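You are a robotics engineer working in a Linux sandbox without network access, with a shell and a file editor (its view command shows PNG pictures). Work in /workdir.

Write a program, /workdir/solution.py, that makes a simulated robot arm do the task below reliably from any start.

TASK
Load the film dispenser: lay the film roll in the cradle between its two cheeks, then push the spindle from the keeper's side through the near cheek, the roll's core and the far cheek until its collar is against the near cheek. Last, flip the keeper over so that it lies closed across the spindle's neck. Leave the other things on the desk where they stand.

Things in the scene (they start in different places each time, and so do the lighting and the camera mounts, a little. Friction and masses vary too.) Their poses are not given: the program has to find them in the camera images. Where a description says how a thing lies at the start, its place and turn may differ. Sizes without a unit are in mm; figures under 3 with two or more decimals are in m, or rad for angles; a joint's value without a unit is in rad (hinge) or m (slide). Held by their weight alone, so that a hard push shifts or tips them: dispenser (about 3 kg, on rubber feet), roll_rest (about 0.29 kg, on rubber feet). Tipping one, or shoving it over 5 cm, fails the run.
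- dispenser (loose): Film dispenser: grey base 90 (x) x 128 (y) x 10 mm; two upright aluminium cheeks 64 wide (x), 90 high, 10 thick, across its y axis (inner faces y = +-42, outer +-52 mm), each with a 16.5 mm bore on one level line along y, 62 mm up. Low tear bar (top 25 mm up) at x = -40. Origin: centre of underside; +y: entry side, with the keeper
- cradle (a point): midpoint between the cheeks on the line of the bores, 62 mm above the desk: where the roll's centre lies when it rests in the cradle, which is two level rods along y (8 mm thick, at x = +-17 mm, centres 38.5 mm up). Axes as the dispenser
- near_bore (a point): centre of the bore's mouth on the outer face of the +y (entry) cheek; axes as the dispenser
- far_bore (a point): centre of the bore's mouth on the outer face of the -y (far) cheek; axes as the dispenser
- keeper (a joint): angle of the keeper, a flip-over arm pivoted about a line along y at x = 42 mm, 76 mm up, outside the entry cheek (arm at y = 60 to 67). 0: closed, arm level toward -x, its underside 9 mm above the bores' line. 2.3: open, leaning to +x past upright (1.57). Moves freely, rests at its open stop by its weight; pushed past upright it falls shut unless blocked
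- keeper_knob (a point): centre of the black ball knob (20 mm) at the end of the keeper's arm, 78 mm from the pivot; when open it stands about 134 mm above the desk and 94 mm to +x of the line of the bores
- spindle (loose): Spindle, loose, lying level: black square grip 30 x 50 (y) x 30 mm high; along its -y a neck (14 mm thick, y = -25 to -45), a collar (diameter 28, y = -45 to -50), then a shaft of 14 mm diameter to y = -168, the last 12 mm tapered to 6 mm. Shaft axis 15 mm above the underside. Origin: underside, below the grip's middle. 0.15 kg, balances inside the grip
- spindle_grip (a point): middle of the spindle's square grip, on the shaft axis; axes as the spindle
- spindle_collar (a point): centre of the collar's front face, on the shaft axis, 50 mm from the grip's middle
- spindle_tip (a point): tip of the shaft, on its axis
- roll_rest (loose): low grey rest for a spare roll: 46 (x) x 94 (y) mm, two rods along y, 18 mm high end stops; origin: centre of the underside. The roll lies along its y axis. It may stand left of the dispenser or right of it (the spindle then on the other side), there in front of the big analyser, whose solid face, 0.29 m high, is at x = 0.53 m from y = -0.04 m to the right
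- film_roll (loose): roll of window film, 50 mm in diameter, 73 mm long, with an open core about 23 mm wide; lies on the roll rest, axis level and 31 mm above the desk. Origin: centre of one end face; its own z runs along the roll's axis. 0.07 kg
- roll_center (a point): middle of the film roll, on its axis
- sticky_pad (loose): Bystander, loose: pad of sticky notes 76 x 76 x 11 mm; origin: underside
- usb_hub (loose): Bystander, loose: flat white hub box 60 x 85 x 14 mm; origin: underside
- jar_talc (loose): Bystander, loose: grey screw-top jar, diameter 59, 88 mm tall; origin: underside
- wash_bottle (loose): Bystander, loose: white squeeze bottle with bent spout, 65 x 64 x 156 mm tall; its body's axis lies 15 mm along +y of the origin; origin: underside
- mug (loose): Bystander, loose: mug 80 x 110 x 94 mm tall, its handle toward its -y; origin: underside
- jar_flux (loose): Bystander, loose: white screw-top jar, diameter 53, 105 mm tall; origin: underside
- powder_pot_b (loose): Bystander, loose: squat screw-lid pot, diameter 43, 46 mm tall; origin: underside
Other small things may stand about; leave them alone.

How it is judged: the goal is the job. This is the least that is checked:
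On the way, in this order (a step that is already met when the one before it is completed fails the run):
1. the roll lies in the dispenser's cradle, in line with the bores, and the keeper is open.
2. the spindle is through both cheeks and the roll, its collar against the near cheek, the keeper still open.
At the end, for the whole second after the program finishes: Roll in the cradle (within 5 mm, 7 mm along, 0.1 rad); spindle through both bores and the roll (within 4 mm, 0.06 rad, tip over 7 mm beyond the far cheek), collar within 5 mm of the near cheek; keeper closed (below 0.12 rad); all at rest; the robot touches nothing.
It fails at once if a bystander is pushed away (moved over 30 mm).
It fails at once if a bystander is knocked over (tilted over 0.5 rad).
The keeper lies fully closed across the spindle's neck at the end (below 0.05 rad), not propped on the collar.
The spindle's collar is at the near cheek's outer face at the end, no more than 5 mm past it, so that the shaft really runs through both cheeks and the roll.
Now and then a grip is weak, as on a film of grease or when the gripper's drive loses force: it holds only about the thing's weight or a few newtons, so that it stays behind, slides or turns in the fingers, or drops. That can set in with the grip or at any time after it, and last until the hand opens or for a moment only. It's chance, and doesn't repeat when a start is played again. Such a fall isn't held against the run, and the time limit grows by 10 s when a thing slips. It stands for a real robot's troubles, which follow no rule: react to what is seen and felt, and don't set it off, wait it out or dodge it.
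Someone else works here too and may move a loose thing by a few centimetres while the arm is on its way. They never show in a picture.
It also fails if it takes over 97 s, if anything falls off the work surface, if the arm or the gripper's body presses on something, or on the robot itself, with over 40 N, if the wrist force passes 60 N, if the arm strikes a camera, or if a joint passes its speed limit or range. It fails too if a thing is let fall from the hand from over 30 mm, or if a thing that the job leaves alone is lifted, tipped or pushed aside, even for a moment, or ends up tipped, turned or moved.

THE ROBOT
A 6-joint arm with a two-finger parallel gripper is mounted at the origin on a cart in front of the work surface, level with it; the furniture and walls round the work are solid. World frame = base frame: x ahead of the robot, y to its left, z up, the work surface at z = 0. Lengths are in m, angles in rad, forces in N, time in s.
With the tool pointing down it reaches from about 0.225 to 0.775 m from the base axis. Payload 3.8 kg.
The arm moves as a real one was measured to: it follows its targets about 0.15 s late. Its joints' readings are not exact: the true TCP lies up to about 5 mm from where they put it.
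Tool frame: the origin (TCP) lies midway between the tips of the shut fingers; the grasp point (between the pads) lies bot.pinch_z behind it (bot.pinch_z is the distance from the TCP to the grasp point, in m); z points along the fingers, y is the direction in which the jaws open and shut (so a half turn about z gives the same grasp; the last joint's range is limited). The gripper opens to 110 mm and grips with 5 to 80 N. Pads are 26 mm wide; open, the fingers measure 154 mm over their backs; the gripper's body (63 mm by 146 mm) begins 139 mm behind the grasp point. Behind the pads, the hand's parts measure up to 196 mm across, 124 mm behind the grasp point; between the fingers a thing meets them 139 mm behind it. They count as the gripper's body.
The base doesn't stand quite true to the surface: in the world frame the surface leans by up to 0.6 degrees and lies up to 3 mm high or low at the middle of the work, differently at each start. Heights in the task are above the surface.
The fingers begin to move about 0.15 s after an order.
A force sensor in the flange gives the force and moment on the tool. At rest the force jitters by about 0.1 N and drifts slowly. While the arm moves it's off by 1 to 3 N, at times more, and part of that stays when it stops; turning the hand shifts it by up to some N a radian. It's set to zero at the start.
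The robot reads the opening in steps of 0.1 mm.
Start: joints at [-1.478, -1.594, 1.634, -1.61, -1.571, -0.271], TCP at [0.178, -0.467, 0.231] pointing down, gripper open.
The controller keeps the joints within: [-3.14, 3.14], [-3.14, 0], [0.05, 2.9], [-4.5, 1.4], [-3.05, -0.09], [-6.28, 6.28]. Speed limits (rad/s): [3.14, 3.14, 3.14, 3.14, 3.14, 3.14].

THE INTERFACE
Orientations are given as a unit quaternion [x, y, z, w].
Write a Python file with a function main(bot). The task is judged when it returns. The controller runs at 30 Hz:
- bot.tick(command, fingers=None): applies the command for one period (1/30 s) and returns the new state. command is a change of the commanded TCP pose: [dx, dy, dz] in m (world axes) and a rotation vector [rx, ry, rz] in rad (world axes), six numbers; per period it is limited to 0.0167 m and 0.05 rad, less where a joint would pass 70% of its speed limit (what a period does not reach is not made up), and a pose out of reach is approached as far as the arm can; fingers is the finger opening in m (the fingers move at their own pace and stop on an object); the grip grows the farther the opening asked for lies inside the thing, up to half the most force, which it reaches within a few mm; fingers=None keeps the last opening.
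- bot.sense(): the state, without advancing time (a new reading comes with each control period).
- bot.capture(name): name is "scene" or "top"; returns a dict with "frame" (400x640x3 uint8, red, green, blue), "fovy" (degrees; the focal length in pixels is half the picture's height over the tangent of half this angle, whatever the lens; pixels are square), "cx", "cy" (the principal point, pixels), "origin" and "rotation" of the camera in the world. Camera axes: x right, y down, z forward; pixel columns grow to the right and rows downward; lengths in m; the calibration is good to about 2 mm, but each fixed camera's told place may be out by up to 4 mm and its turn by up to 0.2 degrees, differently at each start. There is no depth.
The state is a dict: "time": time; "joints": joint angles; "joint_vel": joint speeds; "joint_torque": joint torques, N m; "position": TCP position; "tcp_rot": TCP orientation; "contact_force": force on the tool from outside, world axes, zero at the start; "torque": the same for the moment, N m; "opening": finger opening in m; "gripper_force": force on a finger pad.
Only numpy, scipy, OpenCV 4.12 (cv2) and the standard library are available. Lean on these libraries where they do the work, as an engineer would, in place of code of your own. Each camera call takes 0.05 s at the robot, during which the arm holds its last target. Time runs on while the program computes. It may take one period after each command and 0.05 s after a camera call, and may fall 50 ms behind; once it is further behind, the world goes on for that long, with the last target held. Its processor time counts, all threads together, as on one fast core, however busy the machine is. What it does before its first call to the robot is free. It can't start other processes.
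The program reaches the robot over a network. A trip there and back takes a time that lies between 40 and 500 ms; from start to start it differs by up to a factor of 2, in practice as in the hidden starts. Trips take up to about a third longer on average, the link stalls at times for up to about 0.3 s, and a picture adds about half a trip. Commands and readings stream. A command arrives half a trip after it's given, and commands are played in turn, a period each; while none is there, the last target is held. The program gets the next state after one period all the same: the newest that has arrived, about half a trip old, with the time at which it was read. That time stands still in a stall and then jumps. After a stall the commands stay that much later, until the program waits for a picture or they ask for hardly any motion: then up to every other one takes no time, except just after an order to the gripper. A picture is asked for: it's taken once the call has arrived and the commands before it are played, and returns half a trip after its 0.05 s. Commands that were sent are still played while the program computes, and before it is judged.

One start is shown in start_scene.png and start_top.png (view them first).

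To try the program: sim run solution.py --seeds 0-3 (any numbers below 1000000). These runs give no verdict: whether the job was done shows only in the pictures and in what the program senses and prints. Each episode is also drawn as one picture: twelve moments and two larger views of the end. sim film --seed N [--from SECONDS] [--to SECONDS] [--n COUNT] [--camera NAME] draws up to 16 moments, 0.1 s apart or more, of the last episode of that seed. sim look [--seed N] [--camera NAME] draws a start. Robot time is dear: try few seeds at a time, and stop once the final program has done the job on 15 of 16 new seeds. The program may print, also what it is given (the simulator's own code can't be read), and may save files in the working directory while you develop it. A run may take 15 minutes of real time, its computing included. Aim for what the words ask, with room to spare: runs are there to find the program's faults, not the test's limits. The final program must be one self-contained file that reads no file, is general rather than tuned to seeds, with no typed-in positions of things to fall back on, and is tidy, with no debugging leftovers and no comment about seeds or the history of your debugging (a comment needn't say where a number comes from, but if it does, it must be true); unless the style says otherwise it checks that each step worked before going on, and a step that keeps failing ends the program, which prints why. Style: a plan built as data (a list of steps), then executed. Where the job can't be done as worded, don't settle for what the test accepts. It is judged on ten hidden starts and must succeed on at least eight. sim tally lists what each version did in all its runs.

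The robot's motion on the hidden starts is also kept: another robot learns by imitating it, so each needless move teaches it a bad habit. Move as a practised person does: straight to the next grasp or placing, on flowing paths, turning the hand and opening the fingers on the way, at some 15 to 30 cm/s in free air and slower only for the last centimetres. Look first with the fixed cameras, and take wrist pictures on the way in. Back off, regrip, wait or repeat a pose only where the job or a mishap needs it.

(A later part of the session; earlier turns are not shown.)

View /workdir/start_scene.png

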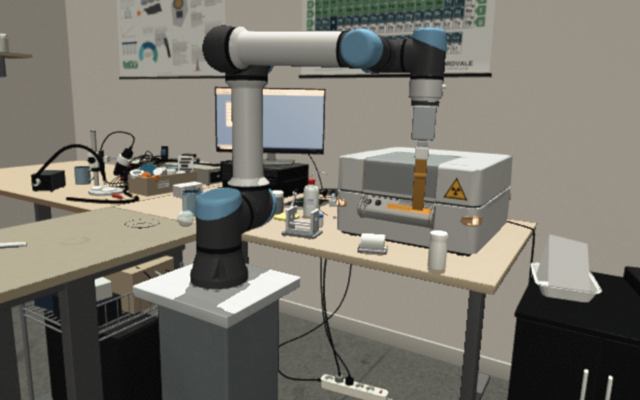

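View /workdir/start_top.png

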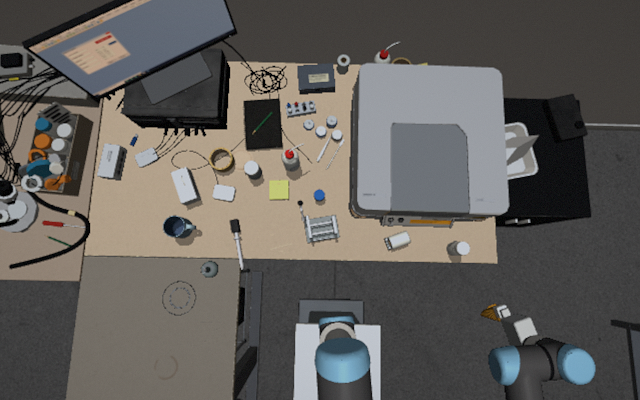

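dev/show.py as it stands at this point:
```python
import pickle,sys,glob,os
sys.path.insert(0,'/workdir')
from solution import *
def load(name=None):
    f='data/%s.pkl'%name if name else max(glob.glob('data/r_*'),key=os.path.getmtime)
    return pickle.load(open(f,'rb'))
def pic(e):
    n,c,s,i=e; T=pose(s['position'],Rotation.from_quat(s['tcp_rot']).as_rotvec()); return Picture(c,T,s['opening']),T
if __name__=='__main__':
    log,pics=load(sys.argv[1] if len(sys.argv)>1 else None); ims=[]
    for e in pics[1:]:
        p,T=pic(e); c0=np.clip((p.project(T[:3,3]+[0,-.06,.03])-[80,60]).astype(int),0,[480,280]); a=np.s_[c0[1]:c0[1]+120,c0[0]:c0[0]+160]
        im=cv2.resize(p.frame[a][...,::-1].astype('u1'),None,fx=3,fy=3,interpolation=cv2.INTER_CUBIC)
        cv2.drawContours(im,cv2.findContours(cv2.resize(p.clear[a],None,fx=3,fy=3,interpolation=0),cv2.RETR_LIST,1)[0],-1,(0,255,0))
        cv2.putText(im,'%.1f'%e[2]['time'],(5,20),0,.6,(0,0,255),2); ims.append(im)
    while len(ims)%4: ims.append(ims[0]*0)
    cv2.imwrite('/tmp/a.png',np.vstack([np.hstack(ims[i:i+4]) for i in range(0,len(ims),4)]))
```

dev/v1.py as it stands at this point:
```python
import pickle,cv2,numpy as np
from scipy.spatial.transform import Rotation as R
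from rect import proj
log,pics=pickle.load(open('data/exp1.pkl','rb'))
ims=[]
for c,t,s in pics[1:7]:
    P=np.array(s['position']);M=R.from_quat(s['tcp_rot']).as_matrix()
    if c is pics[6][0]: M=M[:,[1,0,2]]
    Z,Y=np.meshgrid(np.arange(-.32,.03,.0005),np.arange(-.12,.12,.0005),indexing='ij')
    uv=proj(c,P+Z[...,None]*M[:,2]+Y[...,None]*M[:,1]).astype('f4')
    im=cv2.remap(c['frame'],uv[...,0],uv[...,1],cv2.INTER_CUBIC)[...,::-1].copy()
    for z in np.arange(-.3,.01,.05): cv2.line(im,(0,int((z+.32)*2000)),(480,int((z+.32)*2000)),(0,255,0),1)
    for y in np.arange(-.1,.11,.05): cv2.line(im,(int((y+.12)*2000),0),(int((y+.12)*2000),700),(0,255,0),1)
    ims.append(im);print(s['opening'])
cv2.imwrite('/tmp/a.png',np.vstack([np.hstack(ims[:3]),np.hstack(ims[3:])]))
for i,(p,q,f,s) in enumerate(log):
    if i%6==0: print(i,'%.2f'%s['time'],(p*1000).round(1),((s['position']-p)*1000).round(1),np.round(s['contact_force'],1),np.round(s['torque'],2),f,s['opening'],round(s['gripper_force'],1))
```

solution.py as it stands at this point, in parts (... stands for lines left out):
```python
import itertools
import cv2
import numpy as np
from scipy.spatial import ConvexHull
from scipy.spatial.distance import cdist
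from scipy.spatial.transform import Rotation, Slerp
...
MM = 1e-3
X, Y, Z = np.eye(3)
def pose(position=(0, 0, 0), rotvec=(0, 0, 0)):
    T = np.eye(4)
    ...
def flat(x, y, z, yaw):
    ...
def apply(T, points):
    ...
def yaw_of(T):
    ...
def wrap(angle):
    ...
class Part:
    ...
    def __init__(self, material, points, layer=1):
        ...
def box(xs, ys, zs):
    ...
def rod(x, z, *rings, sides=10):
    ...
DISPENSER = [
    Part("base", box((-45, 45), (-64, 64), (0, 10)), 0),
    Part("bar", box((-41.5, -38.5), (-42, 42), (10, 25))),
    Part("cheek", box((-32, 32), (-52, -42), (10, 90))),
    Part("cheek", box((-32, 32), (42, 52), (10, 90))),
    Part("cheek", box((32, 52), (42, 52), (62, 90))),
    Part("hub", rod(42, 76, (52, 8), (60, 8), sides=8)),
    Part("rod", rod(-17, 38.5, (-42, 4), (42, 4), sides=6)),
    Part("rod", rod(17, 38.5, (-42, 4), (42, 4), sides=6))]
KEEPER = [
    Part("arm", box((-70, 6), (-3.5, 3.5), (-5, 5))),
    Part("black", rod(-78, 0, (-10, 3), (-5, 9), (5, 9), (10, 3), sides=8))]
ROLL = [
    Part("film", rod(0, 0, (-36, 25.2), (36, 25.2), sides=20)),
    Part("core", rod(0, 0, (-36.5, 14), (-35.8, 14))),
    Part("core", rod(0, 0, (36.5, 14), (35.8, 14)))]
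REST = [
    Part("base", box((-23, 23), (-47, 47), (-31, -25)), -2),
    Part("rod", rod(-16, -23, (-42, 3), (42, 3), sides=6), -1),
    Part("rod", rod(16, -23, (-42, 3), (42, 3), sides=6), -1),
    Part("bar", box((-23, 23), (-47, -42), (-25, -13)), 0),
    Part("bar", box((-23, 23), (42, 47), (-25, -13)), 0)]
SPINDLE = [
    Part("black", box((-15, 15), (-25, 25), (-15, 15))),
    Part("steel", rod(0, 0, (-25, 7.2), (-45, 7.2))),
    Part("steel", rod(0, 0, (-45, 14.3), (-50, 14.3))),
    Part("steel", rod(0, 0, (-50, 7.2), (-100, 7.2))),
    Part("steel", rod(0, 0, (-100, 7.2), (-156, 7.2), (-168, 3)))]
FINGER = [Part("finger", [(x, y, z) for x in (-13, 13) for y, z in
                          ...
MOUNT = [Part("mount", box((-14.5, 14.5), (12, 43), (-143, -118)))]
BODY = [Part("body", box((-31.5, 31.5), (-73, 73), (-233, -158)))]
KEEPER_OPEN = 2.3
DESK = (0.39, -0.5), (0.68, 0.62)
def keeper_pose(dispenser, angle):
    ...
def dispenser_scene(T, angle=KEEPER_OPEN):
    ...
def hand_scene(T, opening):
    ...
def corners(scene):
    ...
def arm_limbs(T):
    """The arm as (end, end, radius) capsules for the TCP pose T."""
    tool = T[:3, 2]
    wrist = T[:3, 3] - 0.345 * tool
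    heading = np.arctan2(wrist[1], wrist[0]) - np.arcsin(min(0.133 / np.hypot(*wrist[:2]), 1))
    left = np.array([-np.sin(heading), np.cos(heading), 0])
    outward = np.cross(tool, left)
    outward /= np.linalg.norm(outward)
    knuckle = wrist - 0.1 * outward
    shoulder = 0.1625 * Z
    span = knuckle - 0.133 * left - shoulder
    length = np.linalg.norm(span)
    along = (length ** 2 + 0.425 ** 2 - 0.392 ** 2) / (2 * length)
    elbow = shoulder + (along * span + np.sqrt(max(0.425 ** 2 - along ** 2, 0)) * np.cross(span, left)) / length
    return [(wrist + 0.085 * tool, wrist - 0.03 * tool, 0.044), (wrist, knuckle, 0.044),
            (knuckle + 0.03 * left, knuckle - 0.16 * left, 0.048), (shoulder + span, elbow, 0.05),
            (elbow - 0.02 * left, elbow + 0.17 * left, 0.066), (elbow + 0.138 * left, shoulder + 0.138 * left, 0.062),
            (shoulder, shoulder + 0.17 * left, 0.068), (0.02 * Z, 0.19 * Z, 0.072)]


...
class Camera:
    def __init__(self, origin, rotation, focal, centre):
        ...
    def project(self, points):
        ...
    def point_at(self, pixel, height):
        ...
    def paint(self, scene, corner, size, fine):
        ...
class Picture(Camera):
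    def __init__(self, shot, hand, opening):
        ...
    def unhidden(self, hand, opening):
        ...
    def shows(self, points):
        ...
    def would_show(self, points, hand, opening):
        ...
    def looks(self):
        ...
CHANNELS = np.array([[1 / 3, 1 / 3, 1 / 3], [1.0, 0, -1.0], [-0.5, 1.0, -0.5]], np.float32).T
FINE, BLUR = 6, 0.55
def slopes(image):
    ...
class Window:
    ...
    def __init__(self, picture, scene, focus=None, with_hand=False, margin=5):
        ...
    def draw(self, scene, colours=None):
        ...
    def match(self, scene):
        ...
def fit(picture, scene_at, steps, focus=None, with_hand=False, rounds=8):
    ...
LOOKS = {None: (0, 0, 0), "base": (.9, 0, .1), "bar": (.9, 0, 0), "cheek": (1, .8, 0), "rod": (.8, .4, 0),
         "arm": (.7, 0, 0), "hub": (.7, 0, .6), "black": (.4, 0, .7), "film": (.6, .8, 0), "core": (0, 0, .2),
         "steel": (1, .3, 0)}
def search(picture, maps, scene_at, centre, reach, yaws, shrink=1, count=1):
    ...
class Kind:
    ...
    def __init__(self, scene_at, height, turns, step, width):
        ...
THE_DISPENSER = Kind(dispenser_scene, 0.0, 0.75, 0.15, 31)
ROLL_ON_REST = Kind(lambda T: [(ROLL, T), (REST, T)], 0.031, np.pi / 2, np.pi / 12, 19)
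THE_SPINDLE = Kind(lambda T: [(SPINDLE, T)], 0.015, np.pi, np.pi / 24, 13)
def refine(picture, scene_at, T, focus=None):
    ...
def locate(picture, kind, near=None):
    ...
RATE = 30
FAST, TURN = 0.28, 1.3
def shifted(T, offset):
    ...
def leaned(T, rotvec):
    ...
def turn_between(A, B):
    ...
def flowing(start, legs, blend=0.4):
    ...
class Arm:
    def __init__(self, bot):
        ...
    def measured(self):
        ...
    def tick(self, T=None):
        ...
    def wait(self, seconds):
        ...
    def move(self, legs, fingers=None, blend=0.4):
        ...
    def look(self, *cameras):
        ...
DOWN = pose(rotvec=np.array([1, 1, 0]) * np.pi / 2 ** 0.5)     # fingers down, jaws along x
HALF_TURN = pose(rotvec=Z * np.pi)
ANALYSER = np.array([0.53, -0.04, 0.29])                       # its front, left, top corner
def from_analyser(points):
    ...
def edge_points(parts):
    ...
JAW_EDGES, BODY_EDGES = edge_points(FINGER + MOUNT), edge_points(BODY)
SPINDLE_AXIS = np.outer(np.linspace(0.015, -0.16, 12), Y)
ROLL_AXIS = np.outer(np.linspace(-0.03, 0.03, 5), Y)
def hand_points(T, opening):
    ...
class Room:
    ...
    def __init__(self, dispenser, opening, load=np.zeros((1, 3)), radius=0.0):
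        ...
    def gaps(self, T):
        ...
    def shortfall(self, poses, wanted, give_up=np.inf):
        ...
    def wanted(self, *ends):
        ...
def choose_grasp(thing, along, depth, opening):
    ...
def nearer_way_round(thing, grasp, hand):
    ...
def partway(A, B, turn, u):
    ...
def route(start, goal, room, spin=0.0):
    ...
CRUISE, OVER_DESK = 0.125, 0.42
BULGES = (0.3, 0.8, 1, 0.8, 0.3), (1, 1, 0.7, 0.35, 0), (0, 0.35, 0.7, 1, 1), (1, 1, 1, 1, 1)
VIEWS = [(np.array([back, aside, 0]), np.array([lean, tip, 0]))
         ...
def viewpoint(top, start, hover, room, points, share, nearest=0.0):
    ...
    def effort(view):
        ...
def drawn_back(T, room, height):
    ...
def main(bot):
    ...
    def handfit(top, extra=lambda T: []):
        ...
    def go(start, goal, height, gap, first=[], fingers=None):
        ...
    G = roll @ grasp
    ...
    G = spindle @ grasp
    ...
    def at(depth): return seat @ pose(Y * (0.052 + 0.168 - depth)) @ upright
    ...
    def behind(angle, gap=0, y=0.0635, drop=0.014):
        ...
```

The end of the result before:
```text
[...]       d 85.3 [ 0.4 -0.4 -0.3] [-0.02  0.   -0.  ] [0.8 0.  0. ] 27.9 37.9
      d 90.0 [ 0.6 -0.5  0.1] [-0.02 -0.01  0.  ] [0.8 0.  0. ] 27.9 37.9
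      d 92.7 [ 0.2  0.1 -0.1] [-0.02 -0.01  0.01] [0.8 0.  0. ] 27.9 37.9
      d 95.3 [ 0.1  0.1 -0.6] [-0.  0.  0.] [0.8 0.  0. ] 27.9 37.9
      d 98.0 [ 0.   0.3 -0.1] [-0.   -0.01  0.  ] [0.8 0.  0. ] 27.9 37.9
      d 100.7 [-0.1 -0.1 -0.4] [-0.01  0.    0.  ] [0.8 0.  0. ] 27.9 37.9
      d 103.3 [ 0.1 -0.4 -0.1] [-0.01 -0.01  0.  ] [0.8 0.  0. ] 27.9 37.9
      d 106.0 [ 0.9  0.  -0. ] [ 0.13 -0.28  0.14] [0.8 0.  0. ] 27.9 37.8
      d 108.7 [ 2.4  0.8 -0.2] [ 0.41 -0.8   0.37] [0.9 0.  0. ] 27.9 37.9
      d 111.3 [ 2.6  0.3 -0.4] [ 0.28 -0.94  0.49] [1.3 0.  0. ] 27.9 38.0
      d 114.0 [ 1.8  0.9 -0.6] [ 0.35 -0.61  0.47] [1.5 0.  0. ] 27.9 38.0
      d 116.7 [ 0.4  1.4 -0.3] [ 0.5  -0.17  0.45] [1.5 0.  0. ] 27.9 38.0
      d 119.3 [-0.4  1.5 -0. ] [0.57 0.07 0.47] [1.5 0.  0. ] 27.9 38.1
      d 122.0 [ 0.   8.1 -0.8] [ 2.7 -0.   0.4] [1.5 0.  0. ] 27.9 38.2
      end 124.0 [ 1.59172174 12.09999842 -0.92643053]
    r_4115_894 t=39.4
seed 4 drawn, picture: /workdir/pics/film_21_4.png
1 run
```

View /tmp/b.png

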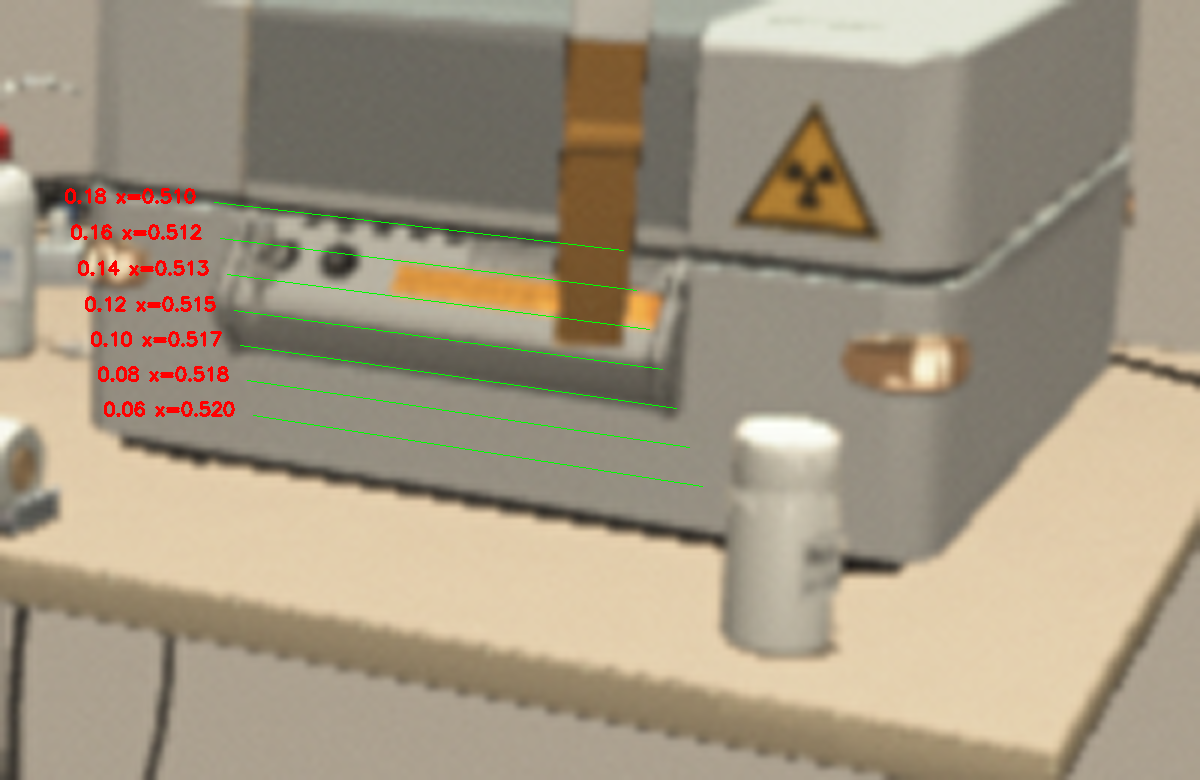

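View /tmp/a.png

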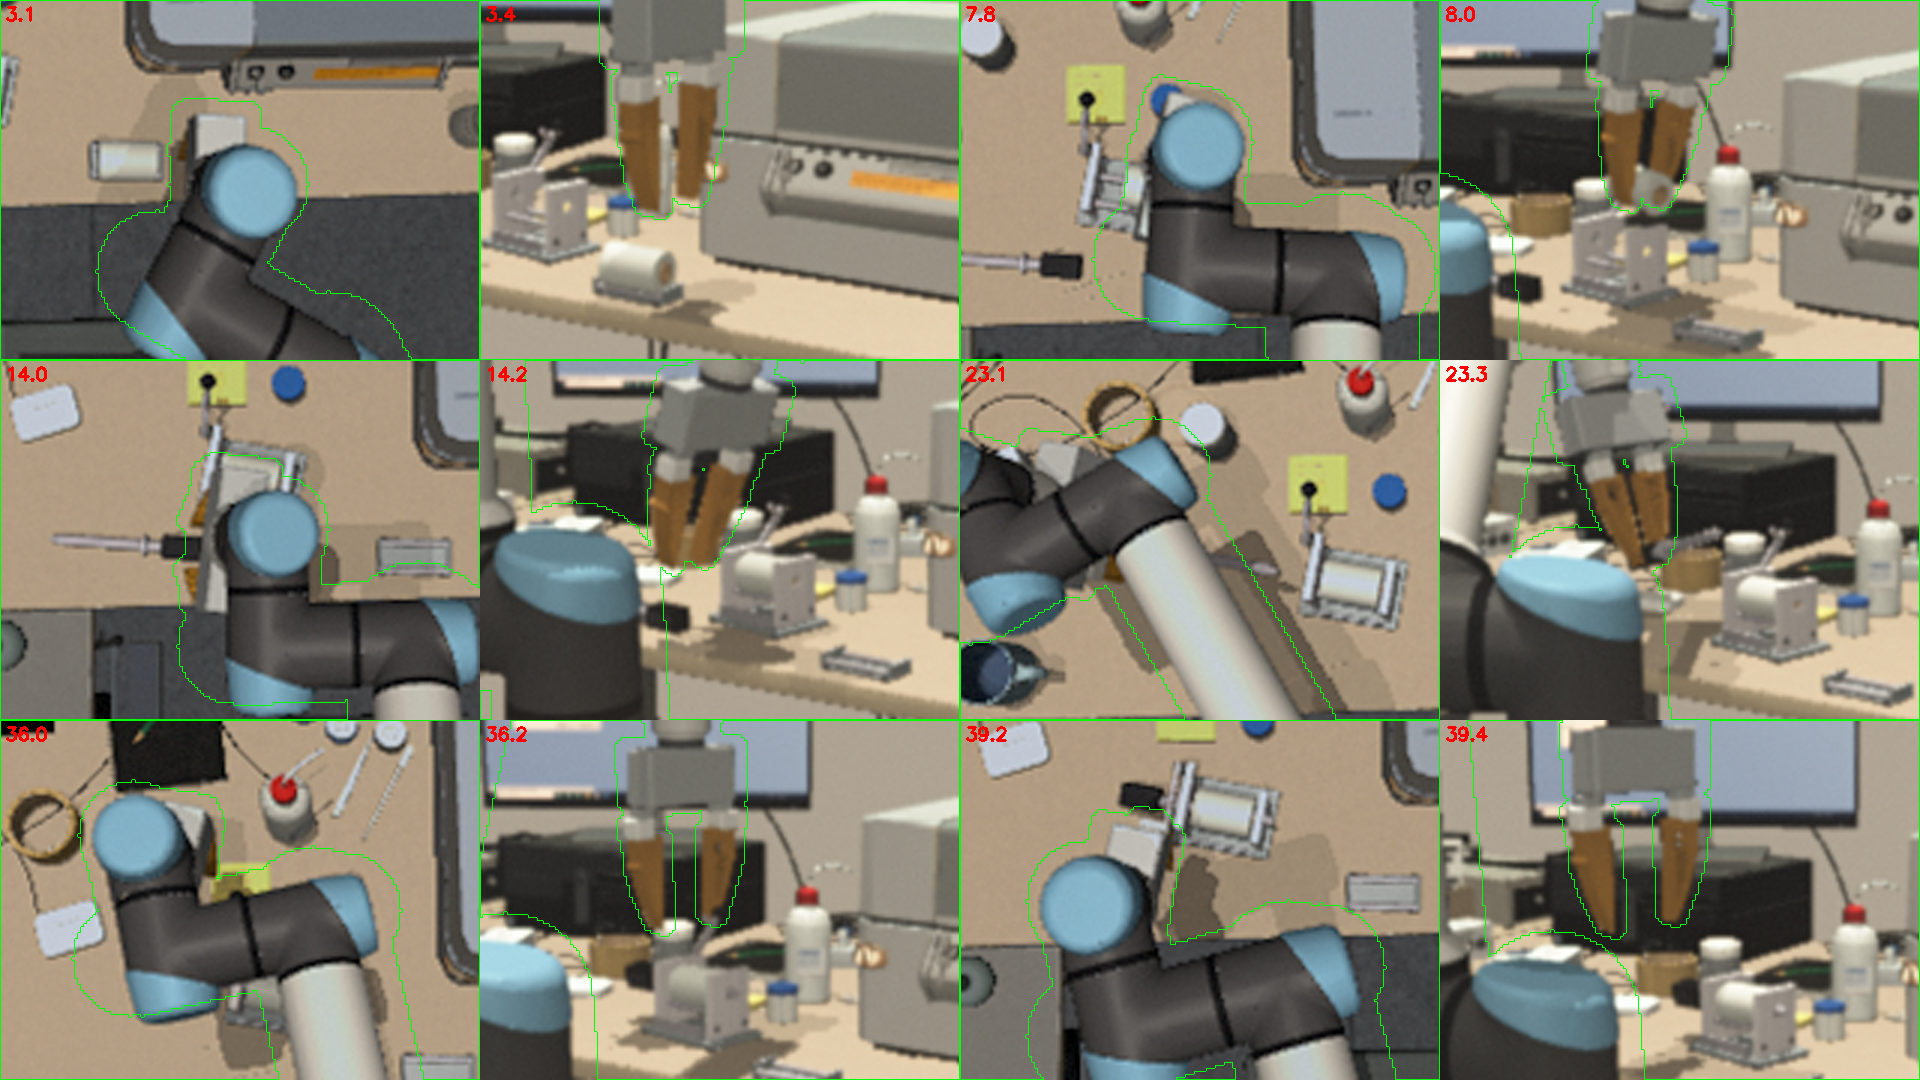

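```bash
cd /workdir; cat > dev/cap.py <<'E'
from show import *
def cap(p,T,h=.40):
    c=T[:3,3]-h*T[:3,2]; uv=p.project(c); u,v=uv.astype(int); r=28
    if not(r<v<400-r): return None,None
    a=p.frame[v-r:v+r,u-r:u+r]; b=(a[...,2]-a[...,0])/(a.sum(2)+20)
    thr=(np.median(b[r-5:r+5,r-5:r+5])+0)/2
    B=cv2.resize(b,None,fx=4,fy=4,interpolation=cv2.INTER_CUBIC)
    n,lab,st,cen=cv2.connectedComponentsWithStats((B>thr).astype('u1')); k=lab[4*r,4*r]
    q=(cen[k]+.5)/4-.5+[u-r,v-r]; d=p.point_at(q,c[2])-c
    im=cv2.resize(a[...,::-1].astype('u1'),None,fx=4,fy=4,interpolation=cv2.INTER_CUBIC); cv2.drawContours(im,cv2.findContours((lab==k).astype('u1'),0,1)[0],-1,(0,0,255))
    return np.r_[d[:2]*1e3,np.sqrt(st[k,4]/16/np.pi)*((c-p.origin)@p.rotation[:,2])/p.focal*1e3].round(1),im
if __name__=='__main__':
  ims=[]
  for name in ('r_4115_894','r_4131_892'):
    log,pics=load(name)
    for e in pics:
        if e[0]=='top':
            p,T=pic(e); print(T[:3,3].round(2),T[:3,2].round(2),[cap(p,T,h)[0] for h in (.385,.395,.405)]); im=cap(p,T)[1]
            if im is not None: ims.append(im)
  cv2.imwrite('/tmp/b.png',np.hstack(ims))
  log,pics=load('r_4115_894'); p,T=pic(pics[-2]); D=flat(.5408,.1739,0,-.208)
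  sc=lambda T:dispenser_scene(T,0)+[(ROLL,T@pose(Z*.062)),(SPINDLE[:3],T@pose((0,.102,.062)))]
  print(np.linalg.inv(D)@refine(p,sc,D)[0])
  t0=[s['time'] for c,f,s in log if f==.05 and s['time']>30][0]
  for c,f,s in log:
    if t0-1.8<s['time']<t0+.6: print(round(s['time'],2),apply(np.linalg.inv(D),s['position']).round(4),(s['contact_force']@D[:3,:3]).round(1),round(s['gripper_force'],1))
E
python3 dev/cap.py
```

View /tmp/b.png

```text
[ 0.18 -0.47  0.23] [-0. -0. -1.] [array([-4.5,  7.6, 41.9]), array([-1.4, 14.6, 41.3]), array([ 1.5, 21.3, 40.6])]
[ 0.4  -0.09  0.13] [-0. -0. -1.] [array([-5.8,  3.4, 38.6]), array([-5.7,  5.4, 38.2]), array([-5.6,  7.3, 37.8])]
[0.54 0.14 0.12] [-0.    0.15 -0.99] [array([-6.7,  0.8, 37.5]), array([-8.1,  2.3, 37.1]), array([-9.4,  3.8, 36.7])]
[0.46 0.24 0.09] [-0.    0.3  -0.96] [array([-4.4,  3.4, 38.5]), array([-4.8,  6. , 38.2]), array([-5.2,  8.5, 37.8])]
[0.59 0.41 0.08] [-0.07 -0.32 -0.95] [array([-1.6, -9.4, 36.4]), array([ -4.3, -16.8,  36. ]), array([ -6.9, -24.2,  35.7])]
[0.64 0.26 0.12] [ 0.  0. -1.] [array([-6.5, -5.4, 37.5]), array([-9. , -7.2, 37.1]), array([-11.4,  -9.1,  36.7])]
[0.43 0.25 0.18] [ 0.  0. -1.] [array([-3.2, -4.6, 38.5]), array([-3.3, -6.4, 38. ]), array([-3.5, -8.2, 37.6])]
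[ 0.18 -0.47  0.23] [ 0. -0. -1.] [array([-1.6,  8.9, 41.2]), array([ 1.4, 15.8, 40.7]), array([ 4.3, 22.2, 39.8])]
[0.57 0.32 0.09] [ 0.04  0.56 -0.83] [array([-3.3,  7.6, 38.2]), array([-4.1, 13. , 37.9]), array([-4.9, 18.4, 37.6])]
[[ 9.99954777e-01  9.51023404e-03  0.00000000e+00 -1.25634721e-03]
 [-9.51023404e-03  9.99954777e-01  0.00000000e+00 -6.58451448e-04]
 [ 0.00000000e+00  0.00000000e+00  1.00000000e+00  0.00000000e+00]
 [ 0.00000000e+00  0.00000000e+00  0.00000000e+00  1.00000000e+00]]
32.31 [0.006  0.1117 0.057 ] [ 9.5  6.  -1.9] 38.0
32.33 [0.0061 0.1114 0.057 ] [ 9.6  6.2 -1.9] 38.0
32.37 [0.0061 0.1111 0.057 ] [ 9.1  6.  -1.7] 38.0
32.39 [0.0061 0.1109 0.057 ] [ 9.   6.1 -1.8] 38.0
32.44 [0.0061 0.1104 0.057 ] [ 8.5  6.3 -1.9] 38.0
32.47 [0.0061 0.1101 0.057 ] [ 8.3  6.4 -1.8] 38.0
32.51 [0.0061 0.1097 0.057 ] [ 7.8  6.2 -1.9] 38.0
32.54 [0.0061 0.1094 0.057 ] [ 8.1  6.3 -1.4] 38.0
32.57 [0.0061 0.1092 0.057 ] [ 7.8  6.2 -1.6] 38.0
32.6 [0.0061 0.1088 0.057 ] [ 7.6  6.3 -1.1] 38.0
32.64 [0.0061 0.1084 0.057 ] [ 7.5  6.6 -1.2] 38.0
32.67 [0.0061 0.1082 0.057 ] [ 8.   6.8 -1.6] 38.0
32.71 [0.0061 0.1078 0.0569] [ 7.6  7.  -1.1] 38.0
32.73 [0.0061 0.1076 0.057 ] [ 7.7  7.  -1. ] 38.0
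32.77 [0.0061 0.1072 0.0569] [ 7.5  6.8 -1.1] 38.0
32.81 [0.0061 0.1068 0.0569] [ 7.2  6.8 -1. ] 38.1
32.83 [0.0061 0.1066 0.0569] [ 7.4  6.8 -1. ] 38.1
32.86 [0.0061 0.1063 0.0569] [ 6.4  7.  -1.5] 38.1
32.88 [0.0061 0.1061 0.0569] [ 7.   6.6 -1. ] 38.1
32.93 [0.0061 0.1056 0.0569] [ 7.   6.1 -1.3] 38.1
32.97 [0.0061 0.1052 0.0569] [ 6.7  6.4 -1. ] 38.1
33.01 [0.0061 0.1048 0.0569] [ 7.2  6.3 -1.3] 38.1
33.04 [0.0061 0.1045 0.0569] [ 7.4  6.4 -1.3] 38.1
33.07 [0.0061 0.1044 0.0569] [ 7.2  9.2 -1.4] 38.1
33.1 [0.0061 0.1043 0.057 ] [ 7.2 10.8 -1.6] 38.1
33.13 [0.006  0.1042 0.057 ] [ 8.  13.  -2.2] 38.1
33.17 [0.006  0.1041 0.0571] [ 7.7 15.2 -2.2] 38.1
33.21 [0.006  0.104  0.0571] [ 7.7 17.4 -2.5] 38.2
33.22 [0.006  0.104  0.0571] [ 7.7 17.6 -2.8] 38.2
33.25 [0.006  0.1038 0.0572] [ 9.1 16.6 -2.1] 38.0
33.3 [0.006  0.1033 0.0572] [ 9.2 16.8 -1.7] 37.8
33.34 [0.0061 0.1029 0.0572] [ 8.9 17.3 -1.9] 37.8
33.38 [0.0061 0.1026 0.0573] [ 8.9 17.  -2.4] 37.8
33.4 [0.0061 0.1023 0.0573] [ 9.  17.2 -2.7] 37.8
33.44 [0.0061 0.1019 0.0573] [ 9.1 17.2 -2.2] 37.8
33.45 [0.0061 0.1019 0.0573] [ 9.1 17.3 -2.1] 37.8
33.48 [0.0062 0.1015 0.0573] [ 8.5 17.7 -2.4] 37.8
33.54 [0.0062 0.1009 0.0573] [ 8.8 17.5 -1.9] 37.8
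33.57 [0.0061 0.1007 0.0573] [ 9.  17.6 -2.2] 37.8
33.59 [0.0061 0.1005 0.0573] [ 8.7 17.3 -2.6] 37.8
33.62 [0.0061 0.1001 0.0573] [ 8.7 17.3 -2.3] 37.8
33.67 [0.0061 0.0997 0.0573] [ 9.1 17.1 -2.2] 37.8
33.71 [0.0061 0.0994 0.0573] [ 9.  16.6 -1.9] 37.8
33.74 [0.0061 0.0993 0.0573] [ 8.7 16.8 -1.7] 37.8
33.76 [0.0061 0.0993 0.0573] [ 8.8 16.9 -2.1] 37.8
33.79 [0.0061 0.0992 0.0573] [ 9.1 17.  -2.1] 37.8
33.84 [0.0061 0.0991 0.0573] [ 9.1 17.2 -2.1] 37.8
33.84 [0.0061 0.0991 0.0573] [ 9.1 17.2 -2.1] 37.8
33.84 [0.0061 0.0991 0.0573] [ 9.1 17.2 -2.1] 37.8
33.84 [0.0061 0.0991 0.0573] [ 9.1 17.2 -2.1] 37.8
33.84 [0.0061 0.0991 0.0573] [ 9.1 17.2 -2.1] 37.8
33.84 [0.0061 0.0991 0.0573] [ 9.1 17.2 -2.1] 37.8
33.84 [0.0061 0.0991 0.0573] [ 9.1 17.2 -2.1] 37.8
34.08 [0.0061 0.0991 0.0573] [ 9.1 17.1 -2. ] 37.8
34.1 [0.0061 0.0991 0.0573] [ 9.  16.9 -2.2] 37.8
34.12 [0.0061 0.0991 0.0573] [ 9.  17.2 -1.8] 37.8
34.17 [0.0061 0.0991 0.0573] [ 9.1 16.8 -1.6] 37.8
34.21 [0.0061 0.0991 0.0573] [ 8.8 17.1 -2.1] 37.8
34.24 [0.0061 0.0991 0.0573] [ 9.5 17.1 -2. ] 37.8
34.27 [0.0061 0.0991 0.0573] [ 8.9 17.  -2. ] 37.8
34.29 [0.0061 0.0991 0.0573] [ 8.6 17.4 -1.6] 37.8
34.31 [0.0061 0.0991 0.0573] [ 9.2 17.3 -2. ] 37.8
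34.37 [0.0061 0.0991 0.0573] [ 9.1 17.1 -2.1] 37.8
34.41 [0.0061 0.0983 0.0572] [ 7.9  3.2 -0.5] 0.0
34.42 [0.0062 0.0979 0.0571] [ 6.9  3.6 -0.6] 0.0
34.48 [0.0062 0.0975 0.057 ] [ 7.2  4.8 -0.5] 0.0
34.49 [0.0062 0.0974 0.057 ] [ 7.3  4.4 -0.2] 0.0
34.52 [0.0063 0.0974 0.057 ] [ 7.4  4.2 -0. ] 0.0
34.56 [0.0063 0.0974 0.057 ] [ 7.4  4.9 -0.1] 0.0
34.6 [0.0063 0.0973 0.057 ] [ 7.4  4.7 -0.1] 0.0
34.63 [0.0063 0.0974 0.057 ] [7.5 4.8 0.1] 0.0
34.67 [0.0063 0.0974 0.057 ] [ 7.6  4.9 -0.3] 0.0
```

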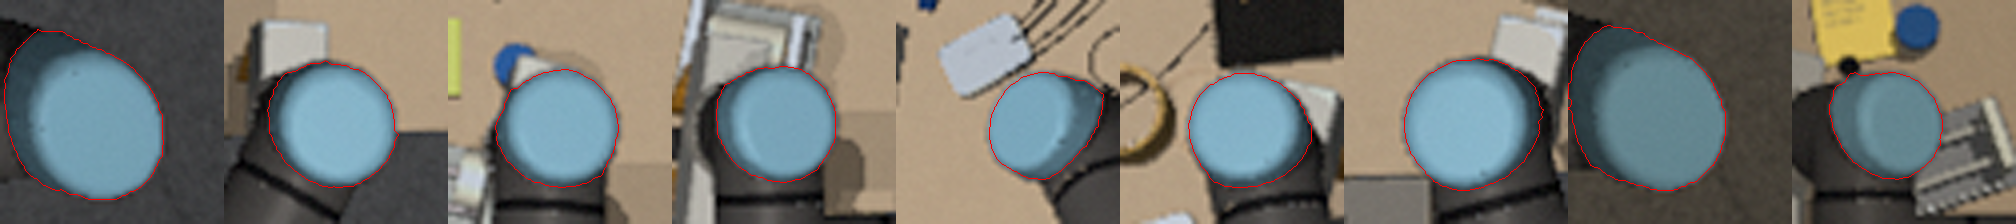

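```bash
cd /workdir; cat > dev/t5.py <<'E'
from show import *
def over(p,scene,centre,n=70,k=7):
    c0=(p.project(centre)-n//2).astype(int)
    im=cv2.resize(p.frame[c0[1]:c0[1]+n,c0[0]:c0[0]+n,::-1].astype('u1'),None,fx=k,fy=k,interpolation=cv2.INTER_CUBIC); raw=im.copy()
    lab,m,_=p.paint(scene,c0,(n,n),k); u={a:i for i,a in enumerate(set(m))}; ml=np.array([u[a] for a in m])[lab]
    im[:-1,:-1][(ml[1:,:-1]!=ml[:-1,:-1])|(ml[:-1,1:]!=ml[:-1,:-1])]=(0,0,255); return np.vstack([raw,im])
if __name__=='__main__':
  log,pics=load('r_4115_894');D=flat(.5408,.1739,0,-.208)
  sc=lambda T,a=0:dispenser_scene(T,a)+[(ROLL,T@pose(Z*.062)),(SPINDLE[:3],T@pose((0,.102,.062)))]
  cv2.imwrite('/tmp/b.png',np.hstack([over(pic(pics[i])[0],sc(D,a),apply(D,[0,.05,.06])) for i,a in ((-5,2.3),(-3,2.3),(-2,0),(-1,0))]))
E
python3 dev/t5.py
```

View /tmp/b.png

View /workdir/pics/film_21_4.png

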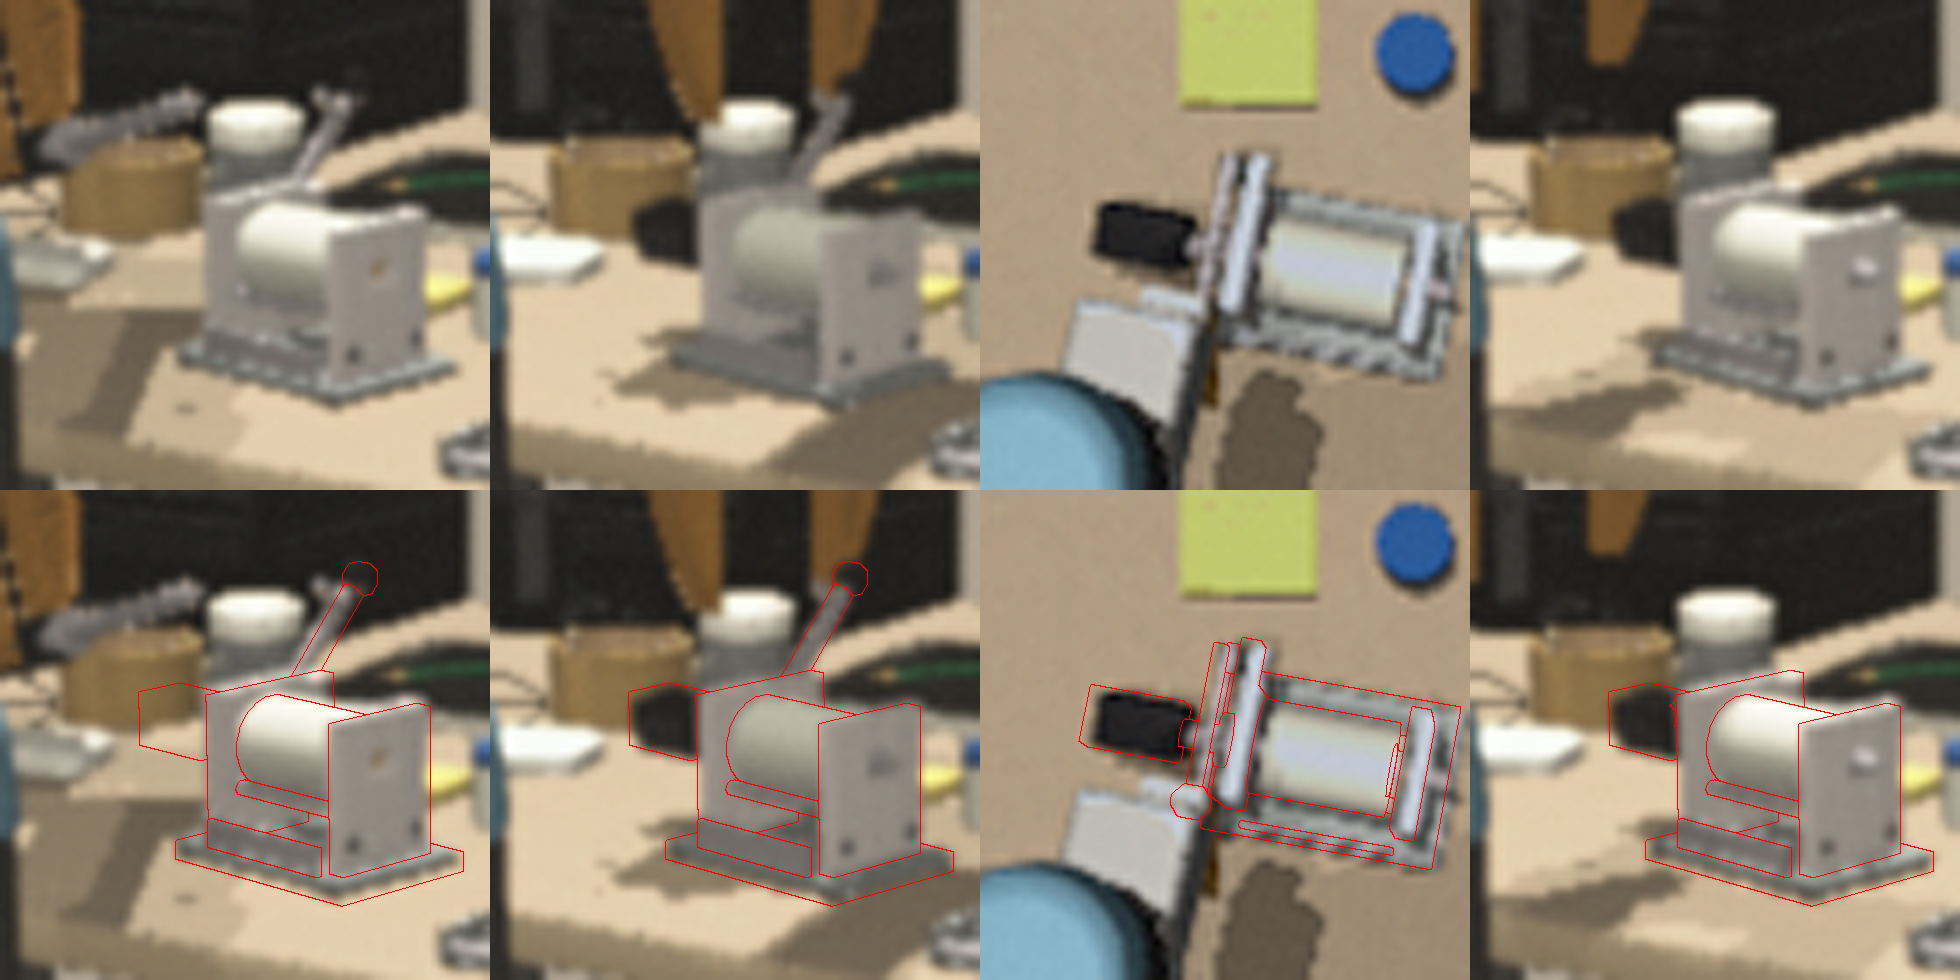

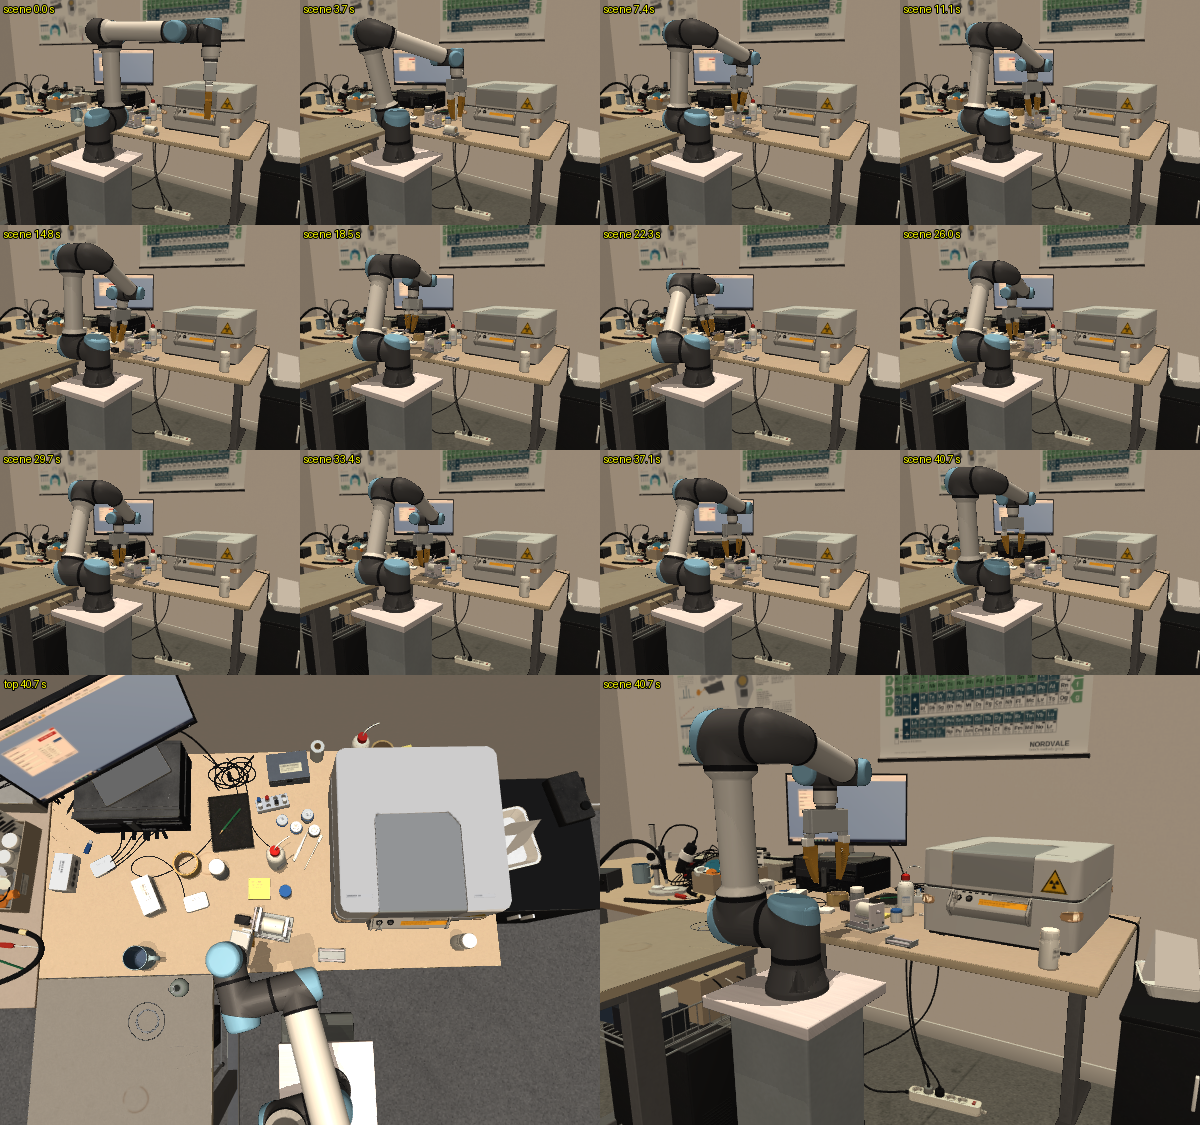

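```bash
cd /workdir; sed -i 's/(wrist, knuckle, 0.044),/(wrist, knuckle - 0.025 * outward, 0.043),/; s/(knuckle + 0.03 \* left, knuckle - 0.16 \* left, 0.048), (shoulder + span, elbow, 0.05)/(knuckle - 0.02 * left, knuckle - 0.16 * left, 0.043), (shoulder + span, elbow, 0.043)/' dev/vis.py; cat dev/vis.py dev/rest.py > solution.py
cat > dev/t6.py <<'E'
from show import *
d=pickle.load(open('data/s4.pkl','rb')); t=Picture(d[0][1],pose((.178,-.467,.231))@DOWN,.11)
up=pose(-Y*.012)@pose(-Z*.005)@DOWN
Ds=[flat(x,y,0,a) for x in (.47,.57) for y in (.05,.18) for a in (-.3,.3)]
sh=np.outer(np.linspace(-.05,-.168,13),Y)
for lean in (.3,.45,.6):
  for tw in (-.3,0,.3,.6):
    for dep,back in ((-.02,0),(-.02,-.05),(.03,0)):
      o=[];L=[]
      for D in Ds:
        S=D@pose((back,.22-dep,.085))@pose(rotvec=Z*tw)@pose(rotvec=-X*lean); T=S@up
        o.append(t.would_show(apply(S,sh),T,.03)); l=arm_limbs(T)[3][0]; L.append(np.linalg.norm(l-.1625*Z))
      print(lean,tw,dep,back,np.round(o,1),round(max(L),3))
E
python3 dev/t6.py
cat > dev/capfit.py <<'E'
from show import *
from scipy.optimize import least_squares
def frame_of(T):
    l=arm_limbs(T); out=l[1][0]-l[1][1]; out/=np.linalg.norm(out); F=np.eye(4); F[:3,0]=out;F[:3,2]=-T[:3,2];F[:3,1]=np.cross(F[:3,2],out);F[:3,3]=T[:3,3]; return F
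def outline(p,F):
    c=apply(F,Z*.39); uv=p.project(c); u,v=uv.astype(int); r=26
    if not(r<v<400-r): return
    a=p.frame[v-r:v+r,u-r:u+r]; ch=a/(a.sum(2,keepdims=True)+10); ref=np.median(ch[r-4:r+4,r-4:r+4],(0,1))
    m=np.exp(-((ch-ref)**2).sum(2)/.07**2); B=cv2.resize(m,None,fx=4,fy=4,interpolation=cv2.INTER_CUBIC)
    n,lab=cv2.connectedComponents((B>.5).astype('u1')); c=max(cv2.findContours((lab==lab[4*r,4*r]).astype('u1'),0,1)[0],key=len)[:,0]
    return ((c+.5)/4-.5+[u-r,v-r])[::6]
runs=[]
for f in sorted(glob.glob('data/r_*')):
    log,pics=pickle.load(open(f,'rb')); V=[]
    for e in pics[1:]:
        if e[0]=='top': p,T=pic(e); F=frame_of(T); V.append((p,F,outline(p,F)))
    runs.append([v for v in V if v[2] is not None])
log,pics=pickle.load(open('data/exp1.pkl','rb')); V=[]
for c,t,s in pics[7:9]:
    p,T=pic(('top',t,s,0));F=frame_of(T);V.append((p,F,outline(p,F)))
runs.append(V); runs=[r for r in runs if len(r)>1]
A=np.arange(32)*np.pi/16
def model(q):
    H,r0,h1,r1,h2,h3=q; ring=lambda r,h:np.c_[r*np.cos(A),r*np.sin(A),h+0*A]
    return np.vstack([ring(r0,H),ring(r1,H-h1),ring(r1,H-h2+h3*np.cos(A))])*MM
def dist(q,b,v):
    p,F,o=v; pl=ConvexHull(p.project(apply(F,model(q))+[b[0]*MM,b[1]*MM,0])).equations
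    return (o@pl[:,:2].T+pl[:,2]).max(1)
q0=np.array([398,30,6,38.5,18,10.])
res=lambda x:np.concatenate([dist(x[:6],x[6+2*i:8+2*i],v) for i,r in enumerate(runs) for v in r]+[(x[:6]-q0)*.05])
s=least_squares(res,np.r_[q0,np.zeros(2*len(runs))],loss='soft_l1',f_scale=.3,diff_step=None,x_scale=1);print(s.x[:6].round(1),np.std(s.fun))
for i,r in enumerate(runs): print(s.x[6+2*i:8+2*i].round(1),[least_squares(lambda b:dist(s.x[:6],b,v),[0,0.],loss='soft_l1',f_scale=.3).x.round(1).tolist() for v in r])
E
python3 dev/capfit.py
```

```text
0.3 -0.3 -0.02 0 [0.  0.3 0.  0.7 0.  0.3 0.  0.7] 0.786
0.3 -0.3 -0.02 -0.05 [0.  0.3 0.  0.6 0.  0.2 0.  0.6] 0.758
0.3 -0.3 0.03 0 [0.  0.2 0.  0.5 0.  0.2 0.  0.5] 0.749
0.3 0 -0.02 0 [0.3 1.  0.3 0.6 0.3 0.7 0.3 0.5] 0.771
0.3 0 -0.02 -0.05 [0.3 1.  0.3 0.6 0.3 1.  0.3 0.5] 0.745
0.3 0 0.03 0 [0.2 1.  0.2 0.5 0.3 1.  0.2 0.5] 0.733
0.3 0.3 -0.02 0 [0.3 1.  0.7 0.9 0.3 1.  0.6 0.8] 0.75
0.3 0.3 -0.02 -0.05 [0.3 1.  0.7 1.  0.3 1.  0.7 0.9] 0.725
0.3 0.3 0.03 0 [0.2 1.  0.5 1.  0.2 1.  0.6 1. ] 0.712
0.3 0.6 -0.02 0 [0.6 1.  0.5 1.  0.5 1.  0.5 1. ] 0.725
0.3 0.6 -0.02 -0.05 [0.6 1.  0.6 1.  0.5 1.  0.5 1. ] 0.7
0.3 0.6 0.03 0 [1.  1.  0.5 1.  0.6 1.  0.5 1. ] 0.686
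0.45 -0.3 -0.02 0 [0.  0.8 0.  1.  0.  0.8 0.  1. ] 0.832
0.45 -0.3 -0.02 -0.05 [0.  0.7 0.  1.  0.  0.7 0.  1. ] 0.805
0.45 -0.3 0.03 0 [0.  0.6 0.  1.  0.  0.6 0.  1. ] 0.794
0.45 0 -0.02 0 [0.6 1.  0.6 1.  0.6 0.9 0.5 1. ] 0.81
0.45 0 -0.02 -0.05 [0.6 1.  0.5 1.  0.6 1.  0.5 1. ] 0.785
0.45 0 0.03 0 [0.7 1.  0.6 1.  0.6 1.  0.7 0.9] 0.771
0.45 0.3 -0.02 0 [0.8 1.  1.  1.  0.8 1.  1.  1. ] 0.779
0.45 0.3 -0.02 -0.05 [0.8 1.  1.  1.  0.8 1.  1.  1. ] 0.755
0.45 0.3 0.03 0 [0.6 1.  1.  1.  0.7 1.  1.  1. ] 0.738
0.45 0.6 -0.02 0 [0.8 1.  1.  1.  0.8 1.  1.  1. ] 0.74
0.45 0.6 -0.02 -0.05 [0.9 1.  1.  1.  0.8 1.  1.  1. ] 0.717
0.45 0.6 0.03 0 [1.  1.  0.9 1.  0.8 1.  0.8 1. ] 0.698
0.6 -0.3 -0.02 0 [0.1 1.  0.  1.  0.2 1.  0.  1. ] 0.876
0.6 -0.3 -0.02 -0.05 [0.  1.  0.  1.  0.1 1.  0.  1. ] 0.849
0.6 -0.3 0.03 0 [0.2 1.  0.  1.  0.3 1.  0.  1. ] 0.837
0.6 0 -0.02 0 [1.  1.  0.8 1.  1.  1.  0.8 1. ] 0.848
0.6 0 -0.02 -0.05 [1.  1.  0.8 1.  1.  1.  0.8 1. ] 0.824
0.6 0 0.03 0 [1.  1.  0.9 1.  1.  1.  0.9 1. ] 0.807
0.6 0.3 -0.02 0 [1. 1. 1. 1. 1. 1. 1. 1.] 0.807
0.6 0.3 -0.02 -0.05 [1. 1. 1. 1. 1. 1. 1. 1.] 0.785
0.6 0.3 0.03 0 [1. 1. 1. 1. 1. 1. 1. 1.] 0.764
0.6 0.6 -0.02 0 [1. 1. 1. 1. 1. 1. 1. 1.] 0.755
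0.6 0.6 -0.02 -0.05 [1. 1. 1. 1. 1. 1. 1. 1.] 0.735
0.6 0.6 0.03 0 [1. 1. 1. 1. 1. 1. 1. 1.] 0.712
[388.5  33.8  15.   38.7  32.4 -21.8] 2.24564185343392
[-3.9 -1.4] [[-6.3, 0.5], [-4.8, -1.6], [-4.1, -1.6], [-0.6, -1.9], [-3.4, -2.6], [-3.2, -1.6]]
[-0.4 -0.4] [[-0.7, -0.1], [1.8, -2.1]]
```

```bash
cd /workdir; cat >> dev/capfit.py <<'E'
ims=[]
for i,r in enumerate(runs):
  for p,F,o in r:
    c0=p.project(apply(F,Z*.39)).astype(int)-26; im=cv2.resize(p.frame[c0[1]:c0[1]+52,c0[0]:c0[0]+52,::-1].astype('u1'),None,fx=5,fy=5,interpolation=cv2.INTER_CUBIC)
    for q in o: cv2.circle(im,((q-c0+.5)*5).astype(int).tolist(),1,(0,0,255))
    cv2.polylines(im,[cv2.convexHull(((p.project(apply(F,model(s.x[:6]))+[*s.x[6+2*i:8+2*i]*MM,0])-c0+.5)*5).astype('i4'))],True,(0,255,0)); ims.append(im)
while len(ims)%8: ims.append(ims[0]*0)
cv2.imwrite('/tmp/b.png',np.vstack([np.hstack(ims[i:i+8]) for i in range(0,min(len(ims),40),8)]))
E
python3 dev/capfit.py
```

View /tmp/b.png

```text
[388.5  33.8  15.   38.7  32.4 -21.8] 2.24564185343392
[-3.9 -1.4] [[-6.3, 0.5], [-4.8, -1.6], [-4.1, -1.6], [-0.6, -1.9], [-3.4, -2.6], [-3.2, -1.6]]
[-0.4 -0.4] [[-0.7, -0.1], [1.8, -2.1]]
```

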